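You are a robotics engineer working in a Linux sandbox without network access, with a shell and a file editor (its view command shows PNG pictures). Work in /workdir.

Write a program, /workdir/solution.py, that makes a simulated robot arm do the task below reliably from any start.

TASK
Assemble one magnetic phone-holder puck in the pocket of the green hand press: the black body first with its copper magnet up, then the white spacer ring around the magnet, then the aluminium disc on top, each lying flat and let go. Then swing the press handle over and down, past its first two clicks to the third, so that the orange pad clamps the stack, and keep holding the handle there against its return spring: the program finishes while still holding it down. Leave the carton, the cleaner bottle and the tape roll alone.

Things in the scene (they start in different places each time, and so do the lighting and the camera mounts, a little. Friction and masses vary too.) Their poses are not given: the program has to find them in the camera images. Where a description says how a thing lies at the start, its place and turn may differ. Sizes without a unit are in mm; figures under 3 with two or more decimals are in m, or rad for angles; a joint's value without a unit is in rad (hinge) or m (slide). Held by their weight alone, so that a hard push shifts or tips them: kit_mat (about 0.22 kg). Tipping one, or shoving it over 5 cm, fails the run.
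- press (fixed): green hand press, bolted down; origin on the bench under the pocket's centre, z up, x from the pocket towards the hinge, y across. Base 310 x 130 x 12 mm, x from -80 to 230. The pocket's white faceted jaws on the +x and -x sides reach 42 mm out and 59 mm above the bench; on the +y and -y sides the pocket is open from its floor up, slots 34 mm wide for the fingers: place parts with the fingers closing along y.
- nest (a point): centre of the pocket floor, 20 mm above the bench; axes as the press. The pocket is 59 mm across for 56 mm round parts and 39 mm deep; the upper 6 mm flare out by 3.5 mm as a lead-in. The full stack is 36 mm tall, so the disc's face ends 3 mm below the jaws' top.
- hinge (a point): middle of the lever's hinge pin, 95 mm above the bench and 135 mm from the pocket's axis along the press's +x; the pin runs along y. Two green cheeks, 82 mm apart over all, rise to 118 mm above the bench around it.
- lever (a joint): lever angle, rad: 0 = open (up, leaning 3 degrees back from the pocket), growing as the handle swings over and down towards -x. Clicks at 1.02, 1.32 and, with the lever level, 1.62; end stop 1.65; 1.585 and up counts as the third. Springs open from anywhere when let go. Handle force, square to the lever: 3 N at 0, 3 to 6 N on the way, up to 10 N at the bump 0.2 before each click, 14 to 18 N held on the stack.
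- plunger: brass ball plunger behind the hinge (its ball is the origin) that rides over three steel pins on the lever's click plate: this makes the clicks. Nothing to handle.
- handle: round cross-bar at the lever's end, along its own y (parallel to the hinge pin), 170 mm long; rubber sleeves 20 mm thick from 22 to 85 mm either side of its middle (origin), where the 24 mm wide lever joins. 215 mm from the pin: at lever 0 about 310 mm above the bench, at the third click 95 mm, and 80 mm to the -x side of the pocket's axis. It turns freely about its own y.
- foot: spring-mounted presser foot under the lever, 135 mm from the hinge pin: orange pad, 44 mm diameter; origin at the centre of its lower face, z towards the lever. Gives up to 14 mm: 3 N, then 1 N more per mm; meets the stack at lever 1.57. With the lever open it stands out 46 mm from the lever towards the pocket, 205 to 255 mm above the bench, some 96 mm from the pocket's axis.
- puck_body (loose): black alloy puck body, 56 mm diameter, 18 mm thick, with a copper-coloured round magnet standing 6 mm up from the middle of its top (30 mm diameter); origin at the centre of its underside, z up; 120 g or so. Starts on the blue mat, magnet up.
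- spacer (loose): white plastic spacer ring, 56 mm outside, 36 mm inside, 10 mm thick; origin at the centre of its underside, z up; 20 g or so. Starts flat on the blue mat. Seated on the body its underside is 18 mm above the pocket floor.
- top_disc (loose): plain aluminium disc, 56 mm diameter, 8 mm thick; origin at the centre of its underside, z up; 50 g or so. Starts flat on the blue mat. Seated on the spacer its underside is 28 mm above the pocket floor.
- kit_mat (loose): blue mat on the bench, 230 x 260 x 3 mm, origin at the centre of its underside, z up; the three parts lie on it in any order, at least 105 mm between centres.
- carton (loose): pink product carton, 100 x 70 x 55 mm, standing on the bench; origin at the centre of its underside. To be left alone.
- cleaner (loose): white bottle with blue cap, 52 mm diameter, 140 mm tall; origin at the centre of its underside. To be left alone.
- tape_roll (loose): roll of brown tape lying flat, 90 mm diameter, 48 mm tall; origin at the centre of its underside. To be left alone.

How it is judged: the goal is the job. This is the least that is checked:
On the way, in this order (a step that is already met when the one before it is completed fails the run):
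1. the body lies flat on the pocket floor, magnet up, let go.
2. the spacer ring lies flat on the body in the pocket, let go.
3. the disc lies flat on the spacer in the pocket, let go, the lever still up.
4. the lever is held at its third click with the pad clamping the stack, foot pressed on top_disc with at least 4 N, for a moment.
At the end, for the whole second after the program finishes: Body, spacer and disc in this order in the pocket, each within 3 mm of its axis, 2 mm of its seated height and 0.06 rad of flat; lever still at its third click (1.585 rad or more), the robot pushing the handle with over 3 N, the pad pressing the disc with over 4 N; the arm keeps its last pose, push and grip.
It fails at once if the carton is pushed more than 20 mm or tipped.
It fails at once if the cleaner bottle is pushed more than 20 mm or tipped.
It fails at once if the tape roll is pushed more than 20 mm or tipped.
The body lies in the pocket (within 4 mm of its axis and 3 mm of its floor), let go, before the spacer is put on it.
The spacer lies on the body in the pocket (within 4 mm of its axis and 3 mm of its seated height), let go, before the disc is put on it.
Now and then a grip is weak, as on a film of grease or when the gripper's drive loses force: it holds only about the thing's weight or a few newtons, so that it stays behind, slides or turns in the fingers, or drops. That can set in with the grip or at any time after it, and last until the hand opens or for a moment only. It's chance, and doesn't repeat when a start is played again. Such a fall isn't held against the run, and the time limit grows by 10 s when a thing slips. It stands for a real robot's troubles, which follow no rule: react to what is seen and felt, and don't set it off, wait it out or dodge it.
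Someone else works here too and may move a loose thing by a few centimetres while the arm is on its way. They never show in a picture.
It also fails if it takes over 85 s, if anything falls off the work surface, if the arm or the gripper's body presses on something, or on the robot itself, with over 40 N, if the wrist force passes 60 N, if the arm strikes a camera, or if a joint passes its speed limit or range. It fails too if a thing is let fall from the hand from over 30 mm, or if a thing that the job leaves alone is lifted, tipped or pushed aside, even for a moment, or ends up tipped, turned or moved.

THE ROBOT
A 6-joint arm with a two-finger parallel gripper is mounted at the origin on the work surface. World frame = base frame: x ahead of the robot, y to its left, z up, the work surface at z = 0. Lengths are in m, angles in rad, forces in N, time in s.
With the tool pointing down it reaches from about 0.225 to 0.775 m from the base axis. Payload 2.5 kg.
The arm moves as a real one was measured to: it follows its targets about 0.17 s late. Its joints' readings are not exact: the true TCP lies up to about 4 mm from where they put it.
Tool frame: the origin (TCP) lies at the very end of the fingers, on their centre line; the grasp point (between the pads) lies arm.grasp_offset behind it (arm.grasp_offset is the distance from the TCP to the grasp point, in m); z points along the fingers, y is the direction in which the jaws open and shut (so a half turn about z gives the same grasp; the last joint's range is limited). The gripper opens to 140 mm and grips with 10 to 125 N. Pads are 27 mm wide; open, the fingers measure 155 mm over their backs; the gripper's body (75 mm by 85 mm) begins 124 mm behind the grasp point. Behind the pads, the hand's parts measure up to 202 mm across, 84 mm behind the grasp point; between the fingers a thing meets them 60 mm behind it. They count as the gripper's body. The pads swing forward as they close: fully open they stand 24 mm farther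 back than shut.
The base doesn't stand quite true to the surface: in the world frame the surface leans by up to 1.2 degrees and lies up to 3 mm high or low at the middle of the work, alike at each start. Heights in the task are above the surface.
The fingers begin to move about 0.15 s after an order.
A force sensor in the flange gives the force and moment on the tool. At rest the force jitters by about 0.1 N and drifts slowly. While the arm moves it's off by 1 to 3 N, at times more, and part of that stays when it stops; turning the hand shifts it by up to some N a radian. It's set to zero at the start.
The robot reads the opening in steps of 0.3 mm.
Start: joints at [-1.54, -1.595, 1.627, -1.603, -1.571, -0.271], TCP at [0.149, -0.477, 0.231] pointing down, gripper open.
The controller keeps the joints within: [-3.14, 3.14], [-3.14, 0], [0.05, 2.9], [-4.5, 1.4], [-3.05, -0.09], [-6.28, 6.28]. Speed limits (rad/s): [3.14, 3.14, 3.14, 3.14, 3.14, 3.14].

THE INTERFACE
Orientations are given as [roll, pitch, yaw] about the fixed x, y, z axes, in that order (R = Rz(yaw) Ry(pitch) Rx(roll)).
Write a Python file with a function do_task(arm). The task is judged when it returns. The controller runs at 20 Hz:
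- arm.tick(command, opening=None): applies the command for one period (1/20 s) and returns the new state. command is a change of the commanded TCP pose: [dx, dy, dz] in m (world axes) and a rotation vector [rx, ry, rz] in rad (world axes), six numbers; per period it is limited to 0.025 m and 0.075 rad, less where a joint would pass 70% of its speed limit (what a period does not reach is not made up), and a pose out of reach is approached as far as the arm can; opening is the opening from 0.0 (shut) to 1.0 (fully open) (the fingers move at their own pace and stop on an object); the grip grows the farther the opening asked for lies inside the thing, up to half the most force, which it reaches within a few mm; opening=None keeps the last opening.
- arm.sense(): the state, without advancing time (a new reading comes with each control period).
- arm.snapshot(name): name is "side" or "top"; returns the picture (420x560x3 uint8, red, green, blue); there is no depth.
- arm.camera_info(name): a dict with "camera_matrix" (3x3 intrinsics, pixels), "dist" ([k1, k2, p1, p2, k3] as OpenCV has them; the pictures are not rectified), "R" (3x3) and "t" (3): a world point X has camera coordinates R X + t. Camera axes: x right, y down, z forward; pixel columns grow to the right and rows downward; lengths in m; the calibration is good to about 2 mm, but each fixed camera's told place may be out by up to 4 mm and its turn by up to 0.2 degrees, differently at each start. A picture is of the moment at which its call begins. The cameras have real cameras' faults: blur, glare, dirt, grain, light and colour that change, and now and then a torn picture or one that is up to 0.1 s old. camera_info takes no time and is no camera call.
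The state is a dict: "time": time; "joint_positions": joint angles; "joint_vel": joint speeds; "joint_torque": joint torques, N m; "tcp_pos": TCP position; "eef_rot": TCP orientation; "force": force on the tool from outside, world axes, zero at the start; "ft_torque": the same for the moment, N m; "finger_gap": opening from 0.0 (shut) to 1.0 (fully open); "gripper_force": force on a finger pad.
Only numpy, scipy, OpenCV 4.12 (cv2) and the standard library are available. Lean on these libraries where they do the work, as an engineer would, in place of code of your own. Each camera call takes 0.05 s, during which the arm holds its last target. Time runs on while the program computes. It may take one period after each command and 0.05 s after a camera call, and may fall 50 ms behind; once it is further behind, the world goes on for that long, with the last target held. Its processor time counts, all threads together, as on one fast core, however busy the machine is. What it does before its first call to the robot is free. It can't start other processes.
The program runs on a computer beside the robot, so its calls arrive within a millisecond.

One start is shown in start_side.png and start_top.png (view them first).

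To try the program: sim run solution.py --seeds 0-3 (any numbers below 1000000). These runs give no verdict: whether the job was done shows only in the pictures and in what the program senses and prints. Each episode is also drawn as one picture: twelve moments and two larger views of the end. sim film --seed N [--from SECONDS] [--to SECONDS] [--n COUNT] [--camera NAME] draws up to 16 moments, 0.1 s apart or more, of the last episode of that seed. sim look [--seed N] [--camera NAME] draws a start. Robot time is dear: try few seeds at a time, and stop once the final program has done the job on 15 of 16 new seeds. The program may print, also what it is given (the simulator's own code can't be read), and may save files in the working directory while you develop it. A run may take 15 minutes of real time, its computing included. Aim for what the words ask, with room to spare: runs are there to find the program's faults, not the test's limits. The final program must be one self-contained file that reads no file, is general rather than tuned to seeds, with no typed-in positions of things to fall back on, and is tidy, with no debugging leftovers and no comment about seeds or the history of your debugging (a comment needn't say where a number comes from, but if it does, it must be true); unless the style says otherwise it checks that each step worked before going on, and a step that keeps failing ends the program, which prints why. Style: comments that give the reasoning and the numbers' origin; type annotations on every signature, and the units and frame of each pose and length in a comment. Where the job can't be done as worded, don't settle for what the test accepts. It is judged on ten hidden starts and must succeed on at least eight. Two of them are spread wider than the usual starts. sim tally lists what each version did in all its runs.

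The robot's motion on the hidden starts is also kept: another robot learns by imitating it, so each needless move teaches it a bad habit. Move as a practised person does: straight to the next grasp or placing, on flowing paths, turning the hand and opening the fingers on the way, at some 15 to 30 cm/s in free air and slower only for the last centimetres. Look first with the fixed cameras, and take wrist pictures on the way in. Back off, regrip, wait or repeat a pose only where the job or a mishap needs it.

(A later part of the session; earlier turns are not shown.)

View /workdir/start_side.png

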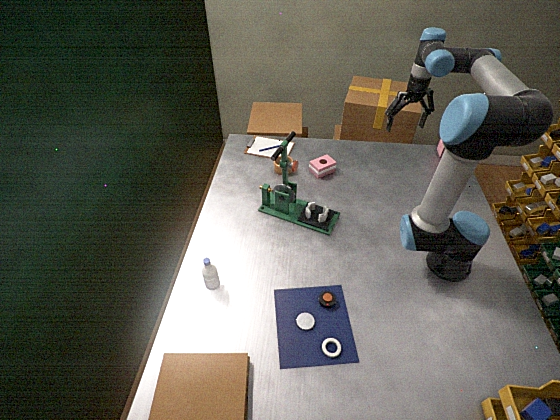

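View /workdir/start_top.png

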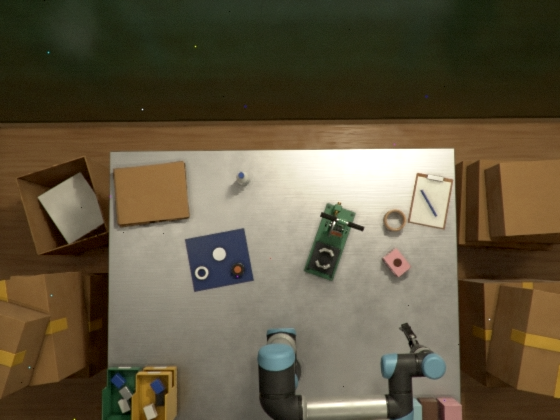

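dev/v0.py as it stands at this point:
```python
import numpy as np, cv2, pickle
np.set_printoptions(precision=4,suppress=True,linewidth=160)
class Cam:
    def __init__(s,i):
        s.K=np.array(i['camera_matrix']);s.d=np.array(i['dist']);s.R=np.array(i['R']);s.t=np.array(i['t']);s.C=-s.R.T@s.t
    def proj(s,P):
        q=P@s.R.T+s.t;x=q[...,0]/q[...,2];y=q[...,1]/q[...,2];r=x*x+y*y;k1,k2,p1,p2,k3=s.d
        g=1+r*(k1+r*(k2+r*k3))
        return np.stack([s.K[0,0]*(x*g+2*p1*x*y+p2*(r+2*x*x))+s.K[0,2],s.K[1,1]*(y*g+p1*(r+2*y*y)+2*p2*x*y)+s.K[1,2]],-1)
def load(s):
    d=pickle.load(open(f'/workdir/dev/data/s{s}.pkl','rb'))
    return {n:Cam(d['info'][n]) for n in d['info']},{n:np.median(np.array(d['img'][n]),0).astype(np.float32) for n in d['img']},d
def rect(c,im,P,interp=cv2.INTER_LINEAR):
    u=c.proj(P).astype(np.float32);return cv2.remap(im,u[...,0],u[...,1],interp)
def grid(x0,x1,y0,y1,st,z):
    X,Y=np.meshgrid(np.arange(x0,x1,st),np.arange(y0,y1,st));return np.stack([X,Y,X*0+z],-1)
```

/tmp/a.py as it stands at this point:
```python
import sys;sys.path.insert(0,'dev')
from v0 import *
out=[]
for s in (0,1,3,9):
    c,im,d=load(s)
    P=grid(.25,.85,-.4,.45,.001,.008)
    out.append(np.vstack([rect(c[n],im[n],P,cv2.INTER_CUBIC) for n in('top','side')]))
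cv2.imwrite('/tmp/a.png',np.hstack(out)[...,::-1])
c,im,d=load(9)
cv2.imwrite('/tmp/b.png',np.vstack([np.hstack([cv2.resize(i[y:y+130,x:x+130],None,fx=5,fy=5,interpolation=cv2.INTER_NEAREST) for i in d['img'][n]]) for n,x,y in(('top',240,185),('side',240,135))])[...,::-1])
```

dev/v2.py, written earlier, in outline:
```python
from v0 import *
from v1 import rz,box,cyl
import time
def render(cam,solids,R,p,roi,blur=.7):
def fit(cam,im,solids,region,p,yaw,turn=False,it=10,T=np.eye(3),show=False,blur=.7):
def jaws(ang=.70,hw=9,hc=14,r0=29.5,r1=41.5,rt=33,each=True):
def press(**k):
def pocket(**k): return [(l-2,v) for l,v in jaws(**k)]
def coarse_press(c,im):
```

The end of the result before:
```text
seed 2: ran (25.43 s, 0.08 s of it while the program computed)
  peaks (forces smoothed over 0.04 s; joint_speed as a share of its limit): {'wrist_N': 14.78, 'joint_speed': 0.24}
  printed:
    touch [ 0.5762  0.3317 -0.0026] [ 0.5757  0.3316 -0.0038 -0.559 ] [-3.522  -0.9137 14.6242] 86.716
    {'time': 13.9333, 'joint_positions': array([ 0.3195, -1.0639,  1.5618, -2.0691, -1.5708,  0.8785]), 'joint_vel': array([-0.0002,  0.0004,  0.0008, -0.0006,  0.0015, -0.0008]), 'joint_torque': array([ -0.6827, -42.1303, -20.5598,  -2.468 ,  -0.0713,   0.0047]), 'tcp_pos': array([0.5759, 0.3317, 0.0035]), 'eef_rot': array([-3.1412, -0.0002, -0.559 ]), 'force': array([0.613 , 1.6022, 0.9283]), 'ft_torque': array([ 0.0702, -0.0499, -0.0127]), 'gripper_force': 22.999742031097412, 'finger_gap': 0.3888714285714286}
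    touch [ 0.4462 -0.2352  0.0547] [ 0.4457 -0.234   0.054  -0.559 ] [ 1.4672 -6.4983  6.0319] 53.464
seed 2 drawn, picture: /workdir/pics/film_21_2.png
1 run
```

```bash
cd /workdir; python3 -c "import matplotlib" ; cat > dev/pl.py <<'E'
from v0 import *
def L(n): return pickle.load(open(f'/workdir/dev/logs/{n}.pkl','rb'))
def table(d,t0,t1,every=1):
    cmd=None
    for i,(c,o,s) in enumerate(d['ticks']):
        if cmd is None: cmd=np.array([0.14862671,-0.47740816,0.23119886])
        cmd=cmd+c[:3]
        if t0<=s['time']<=t1 and i%every==0: print(f"{s['time']:.2f} cmd",np.round(cmd*1e3,1),'err',np.round((s['tcp_pos']-cmd)*1e3,1),'F',np.round(s['force'],1),'M',np.round(s['ft_torque'],2),f"g {s['finger_gap']*140:.1f} {s['gripper_force']:.0f}")
def crop(c,im,p,r=45,k=5):
    u=np.round(c.proj(p)).astype(int);im=np.pad(im,((r,r),(r,r),(0,0)))
    return cv2.resize(im[u[1]:u[1]+2*r,u[0]:u[0]+2*r],None,fx=k,fy=k,interpolation=cv2.INTER_CUBIC)[...,::-1]
E
cat > /tmp/a.py <<'E'
import sys;sys.path.insert(0,'dev')
from pl import *
d=L('ex2');print(d['notes']);c={n:Cam(d['info'][n]) for n in d['info']}
table(d,0,3,4);table(d,10.6,14.2);table(d,14.2,21,5);table(d,22.8,26)
S=[crop(c[n],im,s['tcp_pos']+[0,0,.05],45,4) for n,s,im in d['pics'][4::3]]
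T=[crop(c[n],im,s['tcp_pos']+[0,0,.2],60,3) for n,s,im in d['pics'][6::3]]
cv2.imwrite('/tmp/a.png',np.vstack([np.hstack(S[:5]),np.hstack(S[5:10]),np.hstack(T[:5]),np.hstack(T[5:10])]))
E
python3 /tmp/a.py
```

View /tmp/a.png

View /workdir/pics/film_21_2.png

```text
[(0.2833, 'P', {'body': {'top': array([0.5769, 0.328 , 0.003 ]), 'side': array([0.5752, 0.3331, 0.003 ])}, 'spacer': {'top': array([0.6431, 0.2523, 0.003 ]), 'side': array([0.6415, 0.2588, 0.003 ])}, 'disc': {'top': array([0.531 , 0.2137, 0.003 ]), 'side': array([0.5292, 0.2182, 0.003 ])}}, array([ 0.4469, -0.2376,  0.    ]), np.float64(-0.5590107174343869)), (3.0333, 'via'), (6.3833, 'h100'), (7.8833, 'h40'), (8.8833, 'h12'), (9.1333, 'touch'), (12.5333, 'low'), (13.7833, 'closed'), (15.6333, 'lifted'), (20.5833, 'hover'), (21.4333, 'hover2'), (21.6833, 'touch'), (23.9833, 'in')]
0.33 cmd [ 148.8 -477.   231.2] err [-0.2 -0.4  0. ] F [ 0.2 -0.2 -0.2] M [-0.01 -0.   -0.  ] g 139.9 0
0.53 cmd [ 153.2 -466.5  230.4] err [-3.5 -8.2  0.5] F [ 0.1 -0.8 -0. ] M [-0.08  0.03  0.01] g 117.7 0
0.73 cmd [ 163.3 -442.8  228.7] err [ -7.7 -18.3   1.3] F [-0.2 -1.4 -0.1] M [-0.06  0.03  0.  ] g 86.7 0
0.93 cmd [ 178.3 -407.4  226.1] err [-11.5 -27.5   2.1] F [-0.9 -1.3  0. ] M [-0.06  0.02  0.01] g 86.7 0
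1.13 cmd [ 197.4 -362.6  222.8] err [-14.4 -34.9   2.8] F [ 0.1 -1.6  1.3] M [-0.04  0.02  0.01] g 86.7 0
1.33 cmd [ 219.1 -311.3  219.1] err [-16.4 -40.1   3.2] F [ 0.4 -1.5 -2.1] M [-0.03  0.02 -0.  ] g 86.7 0
1.53 cmd [ 242.2 -256.9  215.1] err [-17.2 -42.6   3.4] F [ 0.8  1.1 -2.6] M [-0.02  0.02 -0.01] g 86.7 0
1.73 cmd [ 265.1 -202.9  211.2] err [-16.9 -42.4   3.3] F [ 0.2  0.1 -0.9] M [-0.   -0.   -0.01] g 86.7 0
1.93 cmd [ 286.3 -152.9  207.5] err [-15.6 -39.5   3. ] F [-2.   0.9 -0.3] M [ 0.02 -0.01 -0.01] g 86.7 0
2.13 cmd [ 304.5 -110.2  204.4] err [-13.4 -34.    2.6] F [ 0.3  2.2 -0.5] M [ 0.03 -0.02 -0.01] g 86.7 0
2.33 cmd [318.3 -77.5 202. ] err [-10.4 -26.2   1.9] F [ 0.8  2.2 -0.5] M [ 0.05 -0.02 -0.01] g 86.7 0
2.53 cmd [327.  -57.  200.5] err [ -6.7 -16.6   1.2] F [0.3 2.  0.3] M [ 0.05 -0.03 -0.01] g 86.7 0
2.73 cmd [330. -50. 200.] err [-2.4 -5.9  0.4] F [ 1.3  2.4 -1.1] M [ 0.06 -0.02 -0.  ] g 86.7 0
2.93 cmd [330. -50. 200.] err [-0.3 -0.6  0.1] F [-0.   1.9 -0.6] M [ 0.01 -0.01 -0.01] g 86.7 0
10.63 cmd [575.7 331.6   3. ] err [-0.  -0.   1.3] F [-0.1  1.5 -0.8] M [-0.01 -0.   -0.01] g 86.7 0
10.68 cmd [575.7 331.6   2.6] err [-0.   0.   1.3] F [ 0.2  1.8 -0.3] M [-0.01  0.   -0.01] g 86.7 0
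10.73 cmd [575.7 331.6   2.2] err [-0.   0.   1.3] F [0.3 1.9 0. ] M [-0.02 -0.   -0.01] g 86.7 0
10.78 cmd [575.7 331.6   1.8] err [-0.   0.   1.3] F [0.4 1.8 0.2] M [-0.01  0.01 -0.01] g 86.7 0
10.83 cmd [575.7 331.6   1.4] err [-0.   0.   1.3] F [0.1 1.3 0.2] M [-0.01 -0.   -0.01] g 86.7 0
10.88 cmd [575.7 331.6   1. ] err [0.  0.  1.3] F [-0.2  1.1  0. ] M [-0.01  0.   -0.01] g 86.7 0
10.93 cmd [575.7 331.6   0.6] err [-0.   0.   1.3] F [0.1 1.4 0. ] M [-0.    0.   -0.01] g 86.7 0
10.98 cmd [575.7 331.6   0.2] err [0.  0.  1.3] F [0.5 1.6 0. ] M [-0. -0. -0.] g 86.7 0
11.03 cmd [575.7 331.6  -0.2] err [-0.   0.   1.3] F [0.6 1.1 0. ] M [-0.01 -0.   -0.01] g 86.7 0
11.08 cmd [575.7 331.6  -0.6] err [0.  0.  1.3] F [0.4 1.2 0.4] M [-0.02  0.   -0.01] g 86.7 0
11.13 cmd [575.7 331.6  -1. ] err [-0.   0.   1.3] F [0.5 1.4 0.1] M [-0.01  0.   -0.01] g 86.7 0
11.18 cmd [575.7 331.6  -1.4] err [-0.   0.   1.3] F [0.6 1.4 0.3] M [-0.01  0.   -0.01] g 86.7 0
11.23 cmd [575.7 331.6  -1.8] err [-0.   0.   1.3] F [-0.   1.7  0.1] M [-0.02 -0.   -0.01] g 86.7 0
11.28 cmd [575.7 331.6  -2.2] err [-0.   0.   1.3] F [-0.   2.   0.7] M [-0.02 -0.   -0.01] g 86.7 0
11.33 cmd [575.7 331.6  -2.6] err [-0.   0.   1.3] F [-0.1  1.8 -0.1] M [-0.01 -0.   -0.01] g 86.7 0
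11.38 cmd [575.7 331.6  -3. ] err [-0.  -0.   1.3] F [0.3 1.1 0.1] M [-0.01  0.   -0.01] g 86.7 0
11.43 cmd [575.7 331.6  -3.4] err [0.  0.  1.3] F [0.3 2.2 0.5] M [-0.01  0.   -0.01] g 86.7 0
11.48 cmd [575.7 331.6  -3.8] err [ 0.  -0.   1.3] F [-0.9  1.4  6. ] M [-0.29  0.61 -0.05] g 86.7 3
11.53 cmd [575.7 331.6  -3.8] err [0.1 0.  1.2] F [-2.3  0.8  9.7] M [-0.54  1.17 -0.09] g 86.7 5
11.58 cmd [575.7 331.6  -3.8] err [0.2 0.1 1.2] F [-2.3  0.6 11.7] M [-0.66  1.38 -0.11] g 86.7 6
11.63 cmd [575.7 331.6  -3.8] err [0.3 0.1 1.2] F [-3.3  0.9 13.1] M [-0.72  1.49 -0.11] g 86.7 7
11.68 cmd [575.7 331.6  -3.8] err [0.4 0.1 1.2] F [-3.2  0.4 13.7] M [-0.75  1.54 -0.11] g 86.7 7
11.73 cmd [575.7 331.6  -3.8] err [0.4 0.1 1.2] F [-3.1  0.5 14.2] M [-0.76  1.56 -0.12] g 86.7 7
11.78 cmd [575.7 331.6  -3.8] err [0.4 0.1 1.2] F [-3.   0.7 14.5] M [-0.78  1.58 -0.12] g 86.7 7
11.83 cmd [575.7 331.6  -3.8] err [0.4 0.1 1.2] F [-3.   0.5 14.7] M [-0.78  1.59 -0.12] g 86.7 7
11.88 cmd [575.7 331.6  -3.8] err [0.4 0.1 1.2] F [-3.1  0.6 14.5] M [-0.78  1.59 -0.12] g 86.7 7
11.93 cmd [575.7 331.6  -3.4] err [0.4 0.1 0.8] F [-2.9  0.9 14.5] M [-0.78  1.59 -0.12] g 86.7 7
11.98 cmd [575.7 331.6  -2.5] err [ 0.4  0.1 -0.2] F [-2.5  0.8 12.8] M [-0.67  1.34 -0.09] g 86.7 6
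12.03 cmd [575.7 331.6  -1. ] err [ 0.4  0.1 -1.5] F [-0.5  1.1  7.4] M [-0.33  0.6  -0.04] g 86.7 4
12.08 cmd [575.7 331.6   0.6] err [ 0.3  0.1 -2.9] F [0.6 1.7 0.4] M [ 0.02 -0.06 -0.  ] g 86.7 0
12.13 cmd [575.7 331.6   2. ] err [ 0.   0.  -3.8] F [ 0.4  1.7 -1. ] M [-0.01  0.01 -0.01] g 86.7 0
12.18 cmd [575.7 331.6   3. ] err [-0.  -0.  -3.8] F [ 0.8  1.8 -0.1] M [-0.01  0.   -0.01] g 86.7 0
12.23 cmd [575.7 331.6   3.4] err [-0.  -0.  -2.9] F [1.2 1.  0.2] M [-0.01  0.   -0.01] g 86.7 0
12.28 cmd [575.7 331.6   3.4] err [ 0.   0.  -1.8] F [0.3 1.3 0.3] M [-0.01 -0.   -0.01] g 86.7 0
12.33 cmd [575.7 331.6   3.4] err [ 0.1  0.  -1. ] F [ 0.7  1.6 -0.1] M [-0.01 -0.   -0.01] g 86.7 0
12.38 cmd [575.7 331.6   3.4] err [ 0.   0.  -0.6] F [0.3 1.5 0.1] M [-0.01  0.   -0.02] g 86.7 0
12.43 cmd [575.7 331.6   3.4] err [ 0.   0.  -0.3] F [0.1 1.2 0.2] M [-0.01 -0.   -0.01] g 86.7 0
12.48 cmd [575.7 331.6   3.4] err [ 0.   0.  -0.2] F [ 0.5  1.4 -0.2] M [-0.01 -0.01 -0.01] g 86.7 0
12.53 cmd [575.7 331.6   3.4] err [ 0.   0.  -0.1] F [ 0.3  1.4 -0.3] M [-0.01 -0.   -0.01] g 86.7 0
12.73 cmd [575.7 331.6   3.4] err [-0.  0. -0.] F [ 0.1  1.4 -0.4] M [-0.01 -0.01 -0.01] g 86.7 0
12.78 cmd [575.7 331.6   3.4] err [0. 0. 0.] F [ 0.3  1.4 -0.2] M [-0.01  0.01 -0.01] g 86.7 0
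12.83 cmd [575.7 331.6   3.4] err [-0.  0. -0.] F [ 0.4  1.7 -0. ] M [-0.01 -0.   -0.01] g 86.7 0
12.88 cmd [575.7 331.6   3.4] err [-0.  0. -0.] F [ 0.5  1.5 -0.4] M [-0.01 -0.01 -0.01] g 76.9 0
12.93 cmd [575.7 331.6   3.4] err [-0.  0. -0.] F [ 0.1  1.1 -0.5] M [-0.01 -0.   -0.  ] g 64.5 0
12.98 cmd [575.7 331.6   3.4] err [0.1 0.1 0.2] F [-2.  -0.6  7.4] M [-0.25  0.55 -0.  ] g 53.8 33
13.03 cmd [575.7 331.6   3.4] err [0.3 0.2 0.4] F [0.4 1.7 3.5] M [ 0.12  0.05 -0.  ] g 53.5 43
13.08 cmd [575.7 331.6   3.4] err [0.3 0.2 0.4] F [0.3 1.6 3.3] M [ 0.12  0.06 -0.  ] g 53.5 43
13.13 cmd [575.7 331.6   3.4] err [0.3 0.2 0.4] F [-0.1  1.9  3.7] M [ 0.13  0.06 -0.01] g 53.5 43
13.18 cmd [575.7 331.6   3.4] err [0.3 0.2 0.4] F [-0.1  1.8  3.4] M [ 0.13  0.05 -0.  ] g 53.5 43
13.23 cmd [575.7 331.6   3.4] err [0.3 0.2 0.4] F [0.2 1.7 2.1] M [-0.03  0.   -0.  ] g 53.5 43
13.28 cmd [575.7 331.6   3.4] err [0.3 0.1 0.4] F [0.8 2.  2.9] M [ 0.11 -0.02 -0.02] g 53.5 43
13.33 cmd [575.7 331.6   3.4] err [0.3 0.1 0.4] F [0.2 2.1 3.2] M [ 0.1  -0.03 -0.02] g 53.5 43
13.38 cmd [575.7 331.6   3.4] err [0.1 0.1 0.2] F [0.2 1.4 0.9] M [ 0.04 -0.1  -0.01] g 54.4 25
13.43 cmd [575.7 331.6   3.4] err [0.1 0.1 0.2] F [0.3 1.7 1.2] M [ 0.07 -0.05 -0.01] g 54.4 23
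13.48 cmd [575.7 331.6   3.4] err [0.1 0.1 0.2] F [0.3 1.6 1.4] M [ 0.07 -0.05 -0.  ] g 54.4 23
13.53 cmd [575.7 331.6   3.4] err [0.1 0.1 0.2] F [0.3 2.  0.9] M [ 0.07 -0.05 -0.02] g 54.4 23
13.58 cmd [575.7 331.6   3.4] err [0.1 0.1 0.2] F [0.3 1.6 1.3] M [ 0.07 -0.05 -0.01] g 54.4 23
13.63 cmd [575.7 331.6   3.4] err [0.1 0.1 0.2] F [0.9 1.7 1.5] M [ 0.07 -0.05 -0.01] g 54.4 23
13.68 cmd [575.7 331.6   3.4] err [0.1 0.1 0.2] F [0.1 1.8 1.3] M [ 0.07 -0.05 -0.01] g 54.4 23
13.73 cmd [575.7 331.6   3.4] err [0.1 0.1 0.2] F [0.5 2.1 1.6] M [ 0.07 -0.05 -0.01] g 54.4 23
13.78 cmd [575.7 331.6   3.4] err [0.1 0.1 0.2] F [0.6 1.9 1.1] M [ 0.08 -0.05 -0.01] g 54.4 23
13.98 cmd [575.7 331.6   3.6] err [ 0.1  0.1 -0.1] F [0.4 1.7 1. ] M [ 0.07 -0.06 -0.01] g 54.4 23
14.03 cmd [575.7 331.6   4.4] err [ 0.1  0.1 -0.9] F [ 0.8  1.5 -0.3] M [ 0.07 -0.12 -0.01] g 54.4 23
14.08 cmd [575.7 331.6   5.7] err [-0.  -0.  -2.1] F [ 0.2  1.6 -1.8] M [-0.02  0.01 -0.01] g 54.4 23
14.13 cmd [575.7 331.6   7.5] err [-0.2 -0.1 -3.6] F [ 0.6  1.7 -1.8] M [-0.01  0.   -0.01] g 54.4 23
14.18 cmd [575.7 331.6   9.8] err [-0.2 -0.1 -5.1] F [ 0.4  1.7 -1.9] M [-0.02  0.   -0.01] g 54.4 23
14.23 cmd [575.7 331.6  12.6] err [-0.2 -0.1 -6.5] F [ 0.1  1.9 -2. ] M [-0.   -0.   -0.01] g 54.4 23
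14.48 cmd [575.7 331.6  31.7] err [ -0.2  -0.1 -12.5] F [-0.3  1.3 -1.6] M [-0.   -0.01 -0.01] g 54.4 23
14.73 cmd [575.7 331.6  55.1] err [ -0.1  -0.  -14.8] F [-0.1  1.9 -1.2] M [-0.01 -0.   -0.01] g 54.4 23
14.98 cmd [575.7 331.6  75.6] err [ -0.    0.  -12.7] F [-0.9  1.5 -1.4] M [-0.01 -0.   -0.02] g 54.4 23
15.23 cmd [575.7 331.6  86.9] err [-0.  -0.  -6.6] F [ 0.3  1.7 -1.3] M [-0.01  0.01 -0.01] g 54.4 23
15.48 cmd [575.7 331.6  88. ] err [-0.  -0.  -0.8] F [ 0.2  1.6 -0.8] M [-0.02  0.01 -0.01] g 54.4 23
15.88 cmd [575.6 330.9  88. ] err [ 0.1  0.6 -0.2] F [ 0.5  2.  -1.6] M [-0.01 -0.   -0.02] g 54.4 23
16.13 cmd [573.8 323.2  88. ] err [ 1.1  5.2 -0.2] F [-0.1  2.2 -1.8] M [ 0.02 -0.01 -0.01] g 54.4 23
16.38 cmd [570.1 307.1  88. ] err [ 2.3 10.4 -0.2] F [ 0.1  1.6 -0.9] M [ 0.03 -0.01 -0.01] g 54.4 23
16.63 cmd [564.6 283.2  88. ] err [ 3.5 15.3 -0.2] F [-0.5  2.7 -1.5] M [ 0.02 -0.01 -0.01] g 54.4 23
16.88 cmd [557.5 252.2  88. ] err [ 4.6 19.7 -0.1] F [-0.1  1.2 -0.6] M [ 0.01 -0.01 -0.02] g 54.4 23
17.13 cmd [548.9 215.   88. ] err [ 5.5 23.5 -0.1] F [-0.3  2.2 -2.4] M [ 0.01 -0.01 -0.01] g 54.4 23
17.38 cmd [539.2 172.8  88. ] err [ 6.3 26.6 -0.1] F [-0.3  3.5 -1.3] M [ 0.   -0.   -0.01] g 54.4 23
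17.63 cmd [528.6 126.8  88. ] err [ 6.9 28.9 -0.1] F [ 0.1  1.1 -0.4] M [-0.    0.   -0.02] g 54.4 23
17.88 cmd [517.5  78.4  88. ] err [ 7.2 30.3 -0.1] F [ 0.2  1.8 -1.9] M [-0.01  0.   -0.01] g 54.4 23
18.13 cmd [506.2  29.1  88. ] err [ 7.4 30.8 -0.1] F [ 0.5  2.7 -1.4] M [-0.01  0.01 -0.01] g 54.4 23
18.38 cmd [495.  -19.6  88. ] err [ 7.3 30.4 -0.1] F [ 1.6  0.5 -1.5] M [-0.02  0.01 -0.01] g 54.4 23
18.63 cmd [484.3 -66.2  88. ] err [ 6.9 29.1 -0.1] F [ 0.4  2.2 -2. ] M [-0.03  0.   -0.01] g 54.4 23
18.88 cmd [ 474.4 -109.3   88. ] err [ 6.4 26.9 -0.1] F [ 0.8  1.6 -2.8] M [-0.03  0.01 -0.02] g 54.4 23
19.13 cmd [ 465.6 -147.6   88. ] err [ 5.6 23.8 -0.1] F [ 1.1  1.  -1.7] M [-0.04  0.01 -0.01] g 54.4 23
19.38 cmd [ 458.1 -180.    88. ] err [ 4.7 20.1 -0.1] F [ 0.8  1.9 -3. ] M [-0.04  0.01 -0.  ] g 54.4 23
19.63 cmd [ 452.3 -205.4   88. ] err [ 3.6 15.7 -0.1] F [ 0.7  0.7 -1.8] M [-0.05  0.01 -0.01] g 54.4 23
19.88 cmd [ 448.2 -223.    88. ] err [ 2.5 10.8 -0.1] F [-1.   2.2 -1.2] M [-0.05  0.01 -0.01] g 54.4 23
20.13 cmd [ 446.1 -232.4   88. ] err [ 1.2  5.6 -0.1] F [ 0.3  1.8 -1.7] M [-0.05  0.01 -0.02] g 54.4 23
20.38 cmd [ 445.7 -234.    88. ] err [ 0.1  0.9 -0.1] F [-0.1  1.6 -1.8] M [-0.04  0.01 -0.02] g 54.4 23
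20.78 cmd [ 445.7 -234.    87.3] err [-0.1  0.1  0.6] F [ 0.2  1.8 -2. ] M [-0.02  0.   -0.01] g 54.4 23
22.83 cmd [ 445.7 -234.    58.5] err [-0.1  0.1  1.4] F [-0.5  1.7 -1.6] M [-0.02  0.01 -0.02] g 54.4 23
22.88 cmd [ 445.7 -234.    58. ] err [-0.1  0.1  1.5] F [ 0.2  1.4 -1.3] M [-0.02  0.   -0.01] g 54.4 23
22.93 cmd [ 445.7 -234.    57.5] err [-0.1  0.1  1.5] F [ 0.2  1.3 -1.3] M [-0.03  0.   -0.01] g 54.4 23
22.98 cmd [ 445.7 -234.    57. ] err [-0.1  0.1  1.4] F [ 0.   1.9 -0.9] M [-0.    0.01 -0.01] g 54.4 23
23.03 cmd [ 445.7 -234.    56.5] err [-0.   0.   1.5] F [0.  1.6 0.9] M [ 0.09  0.09 -0.01] g 53.8 33
23.08 cmd [ 445.7 -234.    56. ] err [ 0.  -0.2  1.6] F [ 1.1 -0.6 -0.8] M [-0.83 -0.27 -0.02] g 53.5 42
23.13 cmd [ 445.7 -234.    55.5] err [ 0.1 -0.3  1.7] F [ 0.5 -1.2  1.5] M [-0.89 -0.27 -0.01] g 53.5 42
23.18 cmd [ 445.7 -234.    55. ] err [ 0.2 -0.5  1.8] F [ 1.2 -1.6  2.3] M [-1.07 -0.22 -0.  ] g 53.5 42
23.23 cmd [ 445.7 -234.    54.5] err [ 0.2 -0.6  1.9] F [ 1.4 -2.2  2.8] M [-1.29 -0.27 -0.  ] g 53.5 42
23.28 cmd [ 445.7 -234.    54. ] err [ 0.3 -0.7  2. ] F [ 0.8 -3.   3.7] M [-1.51 -0.32 -0.01] g 53.5 43
23.33 cmd [ 445.7 -234.    54. ] err [ 0.3 -0.9  1.6] F [ 1.5 -3.4  4.4] M [-1.7  -0.36 -0.01] g 53.5 43
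23.38 cmd [ 445.7 -234.    54. ] err [ 0.4 -1.   1.3] F [ 1.6 -3.9  4.3] M [-1.89 -0.42  0.  ] g 53.5 43
23.43 cmd [ 445.7 -234.    54. ] err [ 0.4 -1.1  1. ] F [ 1.6 -4.4  4.5] M [-1.95 -0.43  0.  ] g 53.5 43
23.48 cmd [ 445.7 -234.    54. ] err [ 0.4 -1.1  0.9] F [ 1.4 -4.8  4.6] M [-2.04 -0.46 -0.  ] g 53.5 43
23.53 cmd [ 445.7 -234.    54. ] err [ 0.4 -1.2  0.8] F [ 1.9 -5.   4.5] M [-2.1  -0.47  0.  ] g 53.5 43
23.58 cmd [ 445.7 -234.    54. ] err [ 0.5 -1.2  0.8] F [ 1.7 -5.3  4.6] M [-2.1  -0.48 -0.  ] g 53.5 43
23.63 cmd [ 445.7 -234.    54. ] err [ 0.5 -1.2  0.8] F [ 1.4 -5.1  4.8] M [-2.11 -0.48  0.  ] g 53.5 43
23.68 cmd [ 445.7 -234.    54. ] err [ 0.5 -1.2  0.7] F [ 1.7 -4.8  4.8] M [-2.11 -0.47 -0.  ] g 53.5 43
23.73 cmd [ 445.7 -234.    54. ] err [ 0.5 -1.2  0.7] F [ 1.8 -4.7  4.6] M [-2.11 -0.47 -0.01] g 53.5 43
23.78 cmd [ 445.7 -234.    54. ] err [ 0.5 -1.2  0.7] F [ 1.4 -5.   4.8] M [-2.11 -0.48  0.  ] g 53.5 43
23.83 cmd [ 445.7 -234.    54. ] err [ 0.5 -1.2  0.7] F [ 1.7 -4.9  4.7] M [-2.11 -0.47  0.  ] g 53.5 43
23.88 cmd [ 445.7 -234.    54. ] err [ 0.5 -1.2  0.7] F [ 1.7 -5.   4.8] M [-2.1  -0.48 -0.  ] g 53.5 43
23.93 cmd [ 445.7 -234.    54. ] err [ 0.5 -1.2  0.7] F [ 1.3 -5.1  4.6] M [-2.11 -0.47  0.  ] g 53.5 43
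23.98 cmd [ 445.7 -234.    54. ] err [ 0.5 -1.2  0.7] F [ 1.1 -5.1  4.7] M [-2.1  -0.47  0.  ] g 53.5 43
Traceback (most recent call last):
  File "<string>", line 1, in <module>
    import matplotlib
ModuleNotFoundError: No module named 'matplotlib'
```

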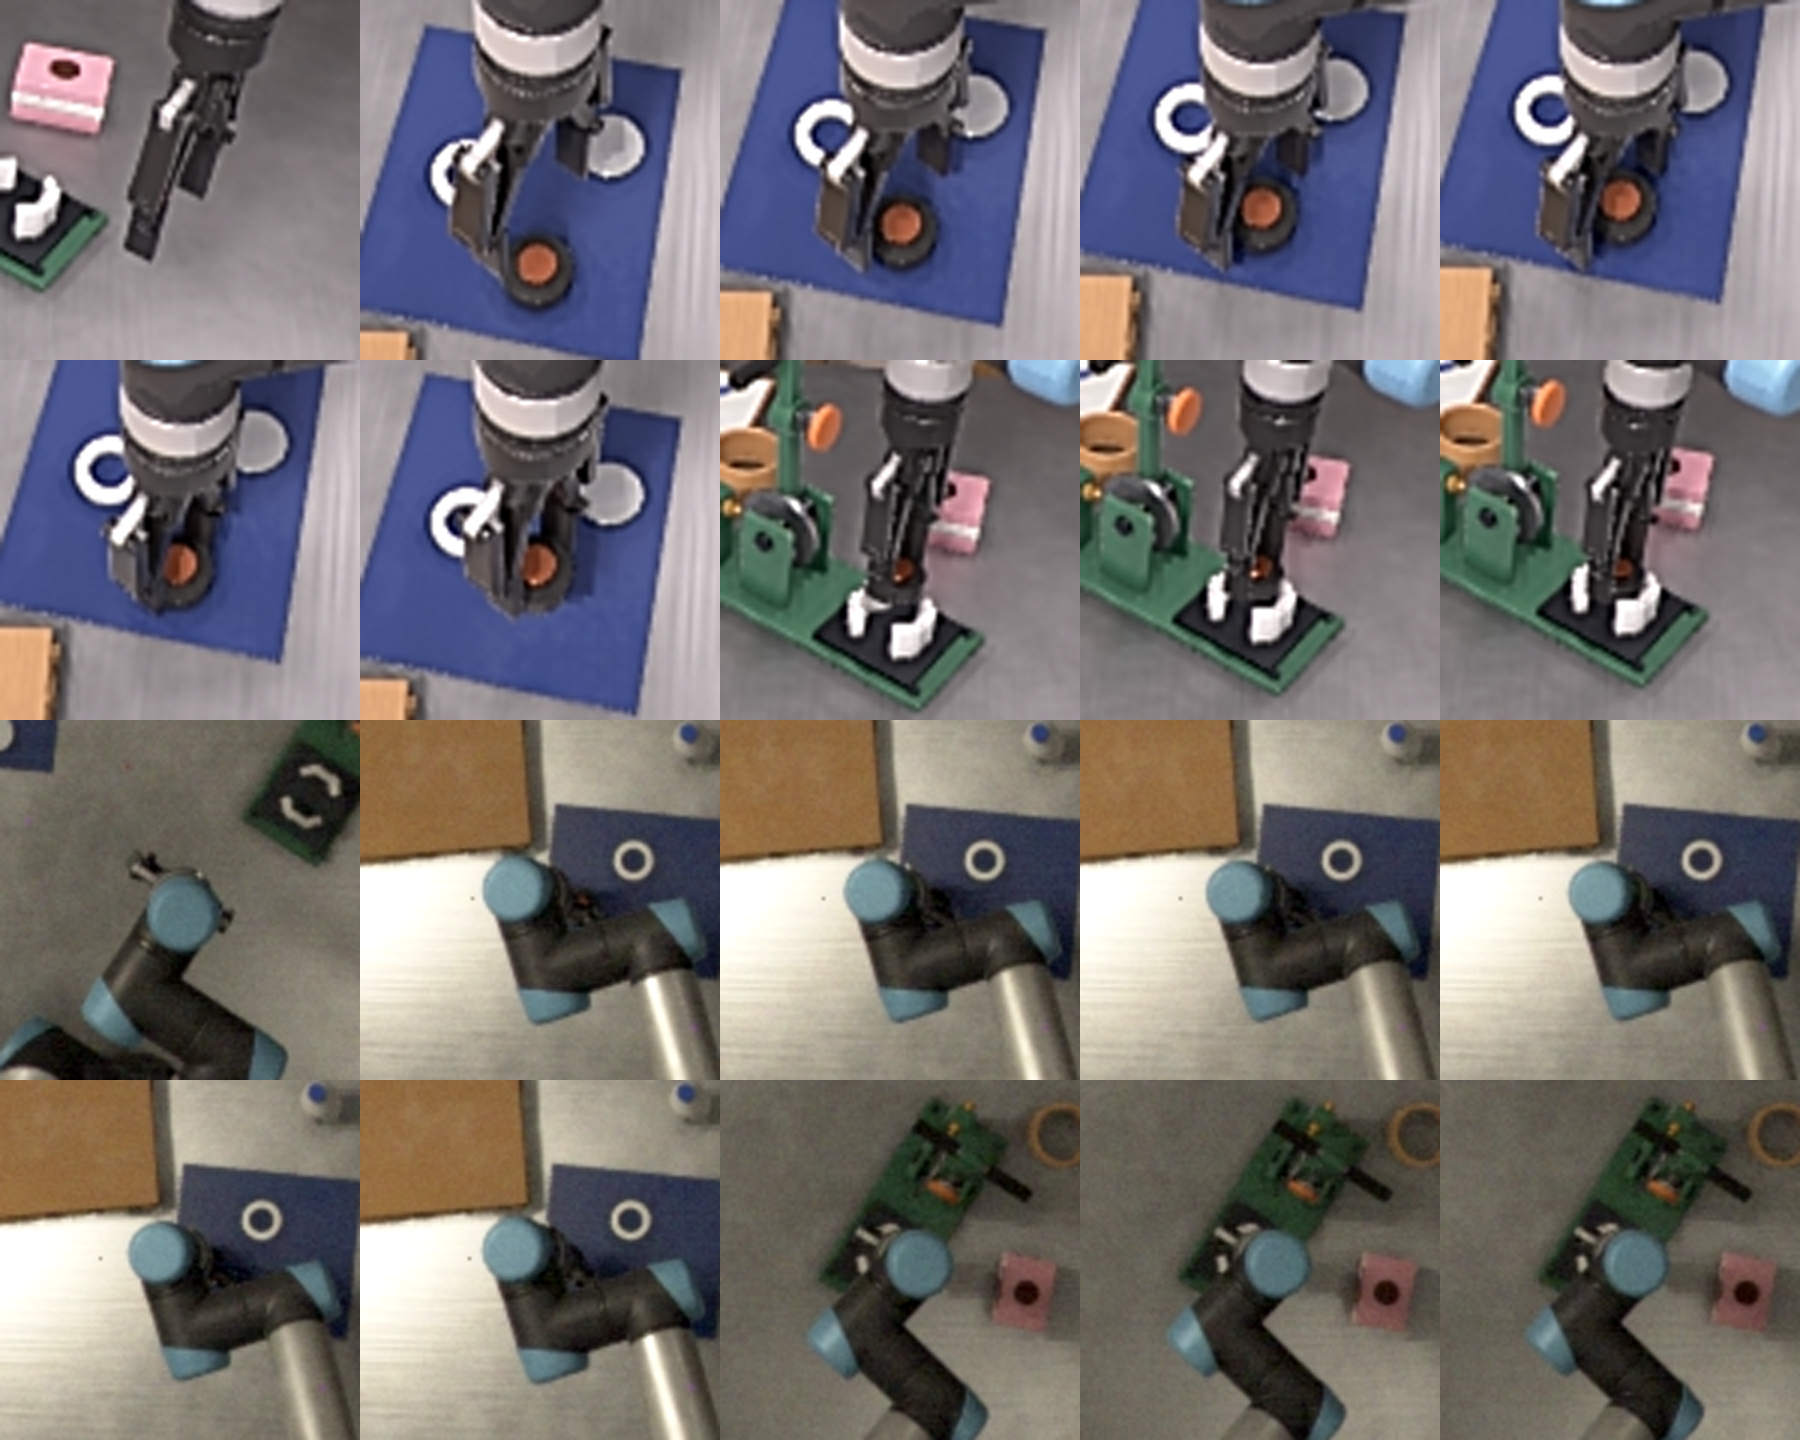

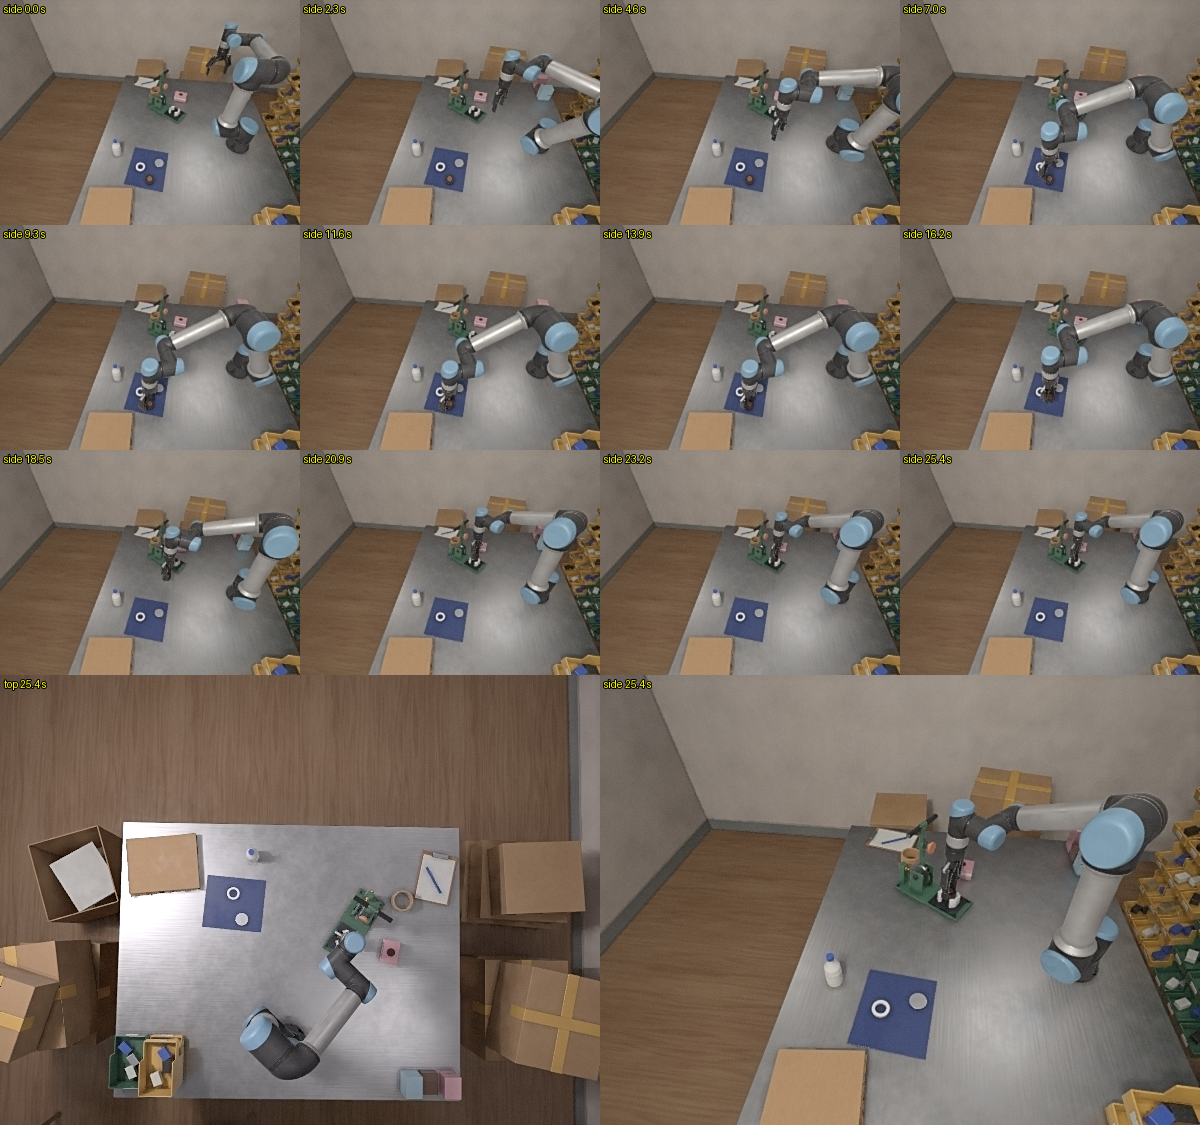

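```bash
cd /workdir; cat > /tmp/a.py <<'E'
import sys;sys.path.insert(0,'dev')
from pl import *
from v2 import *
res=pickle.load(open('/tmp/press.pkl','rb'))
def chroma(im):
    return (100*np.stack([im[...,1]-(im[...,0]+im[...,2])/2],-1)/(im.sum(-1,keepdims=True)+30)).astype(np.float32)
A=[]
for s in range(20):
    c,im,d=load(s);p1,a1,q=res[s];c0=c['top'];I=im['top']
    m=[(1,box(-80,230,-65,65,0,12)),(2,box(-60,60,-57,57,12,20))]+[(1,box(105,165,-41,41,12,118)),(3,cyl(22,0,46)[:,[2,0,1]]+[.096,0,.23])]+[(4,cyl(10,22*sg,85*sg)[:,[0,2,1]]+[.146,0,.310]) for sg in(-1,1)]
    p2,a2,sc=fit(c0,chroma(I),m,box(-100,250,-85,85,0,0),p1,a1,True,15,blur=1.0)
    h=[(1,box(-226,84,-65,65,-310,-298))]+[(2,cyl(10,22*sg,85*sg)[:,[0,2,1]]) for sg in(-1,1)]
    p3,a3,sc3=fit(c0,I,h,box(-25,25,-100,100,0,0),p1+rz(a1)@[.146,0,.31],a1,True,15)
    pj=q['top'][0]
    p4,a4,_=fit(c0,I,[(min(l,2),v) for l,v in pocket()],cyl(50,20,59),p1,a1,True,15)
    p5,_,_=fit(c0,I,[(1,v) for l,v in pocket()],cyl(50,20,59),p1,a1)
    R=rz(-a1)*1e3
    r=np.r_[a2-a1,a3-a1,a4-a1,(R@(p2-pj))[:2],(R@(p3-pj))[:2],(R@(p4-pj))[:2],(R@(p5-pj))[:2],(R@(p1-pj))[:2]];A.append(r)
    print(s,np.round(r[:3],3),np.round(r[3:],1),round(sc,2),round(sc3,2))
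print(np.mean(A,0),np.std(A,0))
d=L('ex2');c={n:Cam(d['info'][n]) for n in d['info']}
out=[]
for H in(.40,.44,.48):
  print(H)
  for n,s,im in d['pics']:
    if n=='top':
        p=s['tcp_pos']+[0,0,H];im=im.astype(np.float32)
        f=(100*(im[...,2:]-im[...,:1])/(im.sum(-1,keepdims=True)+30))
        q,_,sc,sh=fit(c[n],f,[(1,cyl(39,-10,0))],cyl(50,0,0),p,0,it=20,show=True,blur=1)
        print('  ',s['tcp_pos'],np.round((q-p)*1e3,1),round(sc,2))
        if H==.44: out.append(rect(c[n],im,grid(-.07,.07,-.07,.07,.0005,0)+q,cv2.INTER_CUBIC))
cv2.imwrite('/tmp/a.png',np.vstack([np.hstack(out[:6]),np.hstack(out[6:12])])[...,::-1].clip(0,255).astype(np.uint8))
E
python3 /tmp/a.py
```

View /tmp/a.png

```text
0 [ 0.008  0.003 -0.009] [  1.   -0.7 152.1  -1.    0.1  -0.    0.   -0.2   1.9  -1.4] 0.87 0.85
1 [ 0.006  0.007 -0.008] [  1.1  -0.9 152.2  -2.3   0.3  -0.5   0.3  -0.3   2.5  -2.1] 0.86 0.84
2 [ 0.007 -0.001  0.005] [  0.   -1.7 149.8  -2.2  -0.1   0.2  -0.   -0.2   0.6  -2.1] 0.75 0.79
3 [0.01  0.005 0.003] [ -0.8  -1.  148.   -1.9  -0.1   0.1  -0.2   0.    0.3  -3.2] 0.84 0.74
4 [-0.01  -0.022 -0.001] [  0.1   1.2 151.4   1.    0.2   0.3   0.1   0.1   0.3   0.3] 0.85 0.85
5 [ 0.004 -0.001  0.002] [  0.5  -0.3 151.8  -1.7   0.2   0.1   0.1  -0.2   1.   -1.3] 0.87 0.73
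6 [ 0.001 -0.028  0.   ] [  0.5   1.1 151.6   2.1  -0.1  -0.1  -0.   -0.3   0.7   1. ] 0.74 0.77
7 [ 0.009  0.005 -0.005] [ -0.8  -1.9 146.5  -1.9  -0.   -0.    0.1   0.1  -0.6  -2.8] 0.8 0.82
8 [-0.017 -0.02  -0.01 ] [ -0.    0.7 150.2   1.6  -0.1  -0.   -0.2  -0.1   0.    0.9] 0.83 0.78
9 [0.008 0.008 0.003] [ -0.4  -1.3 150.7  -3.7  -0.2   0.   -0.2  -0.    0.9  -2.5] 0.83 0.8
10 [ 0.004 -0.021 -0.011] [  0.7  -0.1 152.2  -0.6   0.2  -0.1   0.3  -0.3   1.5  -1.6] 0.81 0.87
11 [-0.016 -0.056 -0.021] [  1.2   0.1 152.8   2.6   0.2  -0.1   0.2  -0.5   1.7  -1.9] 0.64 0.49
12 [-0.009 -0.015 -0.01 ] [ -1.    0.9 147.3   2.2  -0.3   0.2  -0.2   0.2  -0.7   2.5] 0.83 0.81
13 [-0.001  0.003  0.024] [  0.3  -1.9 149.5  -6.2   0.   -0.2  -0.    0.    2.2  -4.2] 0.82 0.74
14 [ 0.003  0.015 -0.002] [ -1.8   1.8 145.9   0.9  -0.4   0.1  -0.5  -0.5  -3.    1.2] 0.77 0.68
15 [-0.005  0.002 -0.009] [ -2.1   2.  146.9   2.2  -0.9   0.5  -0.7   0.3  -2.7   1.8] 0.78 0.9
16 [-0.024 -0.015 -0.025] [ -1.2   1.7 147.4   3.6   0.1   0.2   0.1  -0.5  -0.4   3.7] 0.78 0.73
17 [0.007 0.012 0.   ] [  1.   -0.7 152.6  -1.2  -0.   -0.2  -0.2  -0.2   1.5  -1.3] 0.85 0.77
18 [ 0.003 -0.003 -0.005] [  0.7   0.9 151.    1.5   0.3  -0.2  -0.1  -0.5   1.5   1.5] 0.85 0.69
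19 [-0.027 -0.019 -0.028] [ -1.6   2.2 146.9   2.6  -0.3   0.3  -0.3  -0.2  -1.6   3.4] 0.82 0.77
[ -0.002   -0.007   -0.0053  -0.1187   0.0996 149.85    -0.1143  -0.0538   0.0242  -0.0737  -0.1606   0.391   -0.4197] [0.0112 0.0167 0.0112 1.0013 1.3147 2.2851 2.4712 0.274  0.2082 0.2397 0.2288 1.4848 2.2294]
0.4
   [ 0.1486 -0.4774  0.2312] [6.2 5.5 0. ] 0.89
   [ 0.1486 -0.4774  0.2312] [5.9 5.8 0. ] 0.93
   [ 0.33   -0.0501  0.2   ] [6.3 0.3 0. ] 0.93
   [0.5757 0.3316 0.103 ] [ 5.  -7.6  0. ] 0.8
   [0.5757 0.3316 0.043 ] [ 4.6 -8.8  0. ] 0.82
   [0.5757 0.3316 0.0151] [ 4.5 -9.5  0. ] 0.81
   [0.5757 0.3316 0.0033] [ 4.9 -8.4  0. ] 0.79
   [0.5759 0.3317 0.0035] [ 4.7 -9.1  0. ] 0.84
   [0.5756 0.3316 0.0878] [ 4.7 -8.9  0. ] 0.82
   [ 0.4456 -0.2339  0.0879] [4.9 2.6 0. ] 0.89
   [ 0.4456 -0.2339  0.0699] [4.3 2.8 0. ] 0.9
   [ 0.4462 -0.2352  0.0547] [4.  3.5 0. ] 0.9
0.44
   [ 0.1486 -0.4774  0.2312] [14.9 16.2  0. ] 0.88
   [ 0.1486 -0.4774  0.2312] [14.5 16.7  0. ] 0.91
   [ 0.33   -0.0501  0.2   ] [10.1  1.   0. ] 0.94
   [0.5757 0.3316 0.103 ] [  3.4 -15.1   0. ] 0.79
   [0.5757 0.3316 0.043 ] [  3.1 -16.3   0. ] 0.81
   [0.5757 0.3316 0.0151] [  3.1 -16.8   0. ] 0.79
   [0.5757 0.3316 0.0033] [  3.8 -15.4   0. ] 0.77
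   [0.5759 0.3317 0.0035] [  3.6 -16.3   0. ] 0.81
   [0.5756 0.3316 0.0878] [  3.3 -16.4   0. ] 0.79
   [ 0.4456 -0.2339  0.0879] [6.3 7.2 0. ] 0.88
   [ 0.4456 -0.2339  0.0699] [5.7 7.5 0. ] 0.9
   [ 0.4462 -0.2352  0.0547] [5.5 8.  0. ] 0.89
0.48
   [ 0.1486 -0.4774  0.2312] [23.4 26.7  0. ] 0.85
   [ 0.1486 -0.4774  0.2312] [22.9 27.4  0. ] 0.88
   [ 0.33   -0.0501  0.2   ] [14.2  1.6  0. ] 0.92
   [0.5757 0.3316 0.103 ] [  1.7 -22.4   0. ] 0.77
   [0.5757 0.3316 0.043 ] [  1.8 -23.9   0. ] 0.76
   [0.5757 0.3316 0.0151] [  2.  -24.3   0. ] 0.76
   [0.5757 0.3316 0.0033] [  2.8 -22.5   0. ] 0.75
   [0.5759 0.3317 0.0035] [  2.6 -23.5   0. ] 0.76
   [0.5756 0.3316 0.0878] [  1.8 -23.9   0. ] 0.75
   [ 0.4456 -0.2339  0.0879] [ 7.7 11.8  0. ] 0.85
   [ 0.4456 -0.2339  0.0699] [ 7.2 12.1  0. ] 0.88
   [ 0.4462 -0.2352  0.0547] [ 7.  12.4  0. ] 0.87
```

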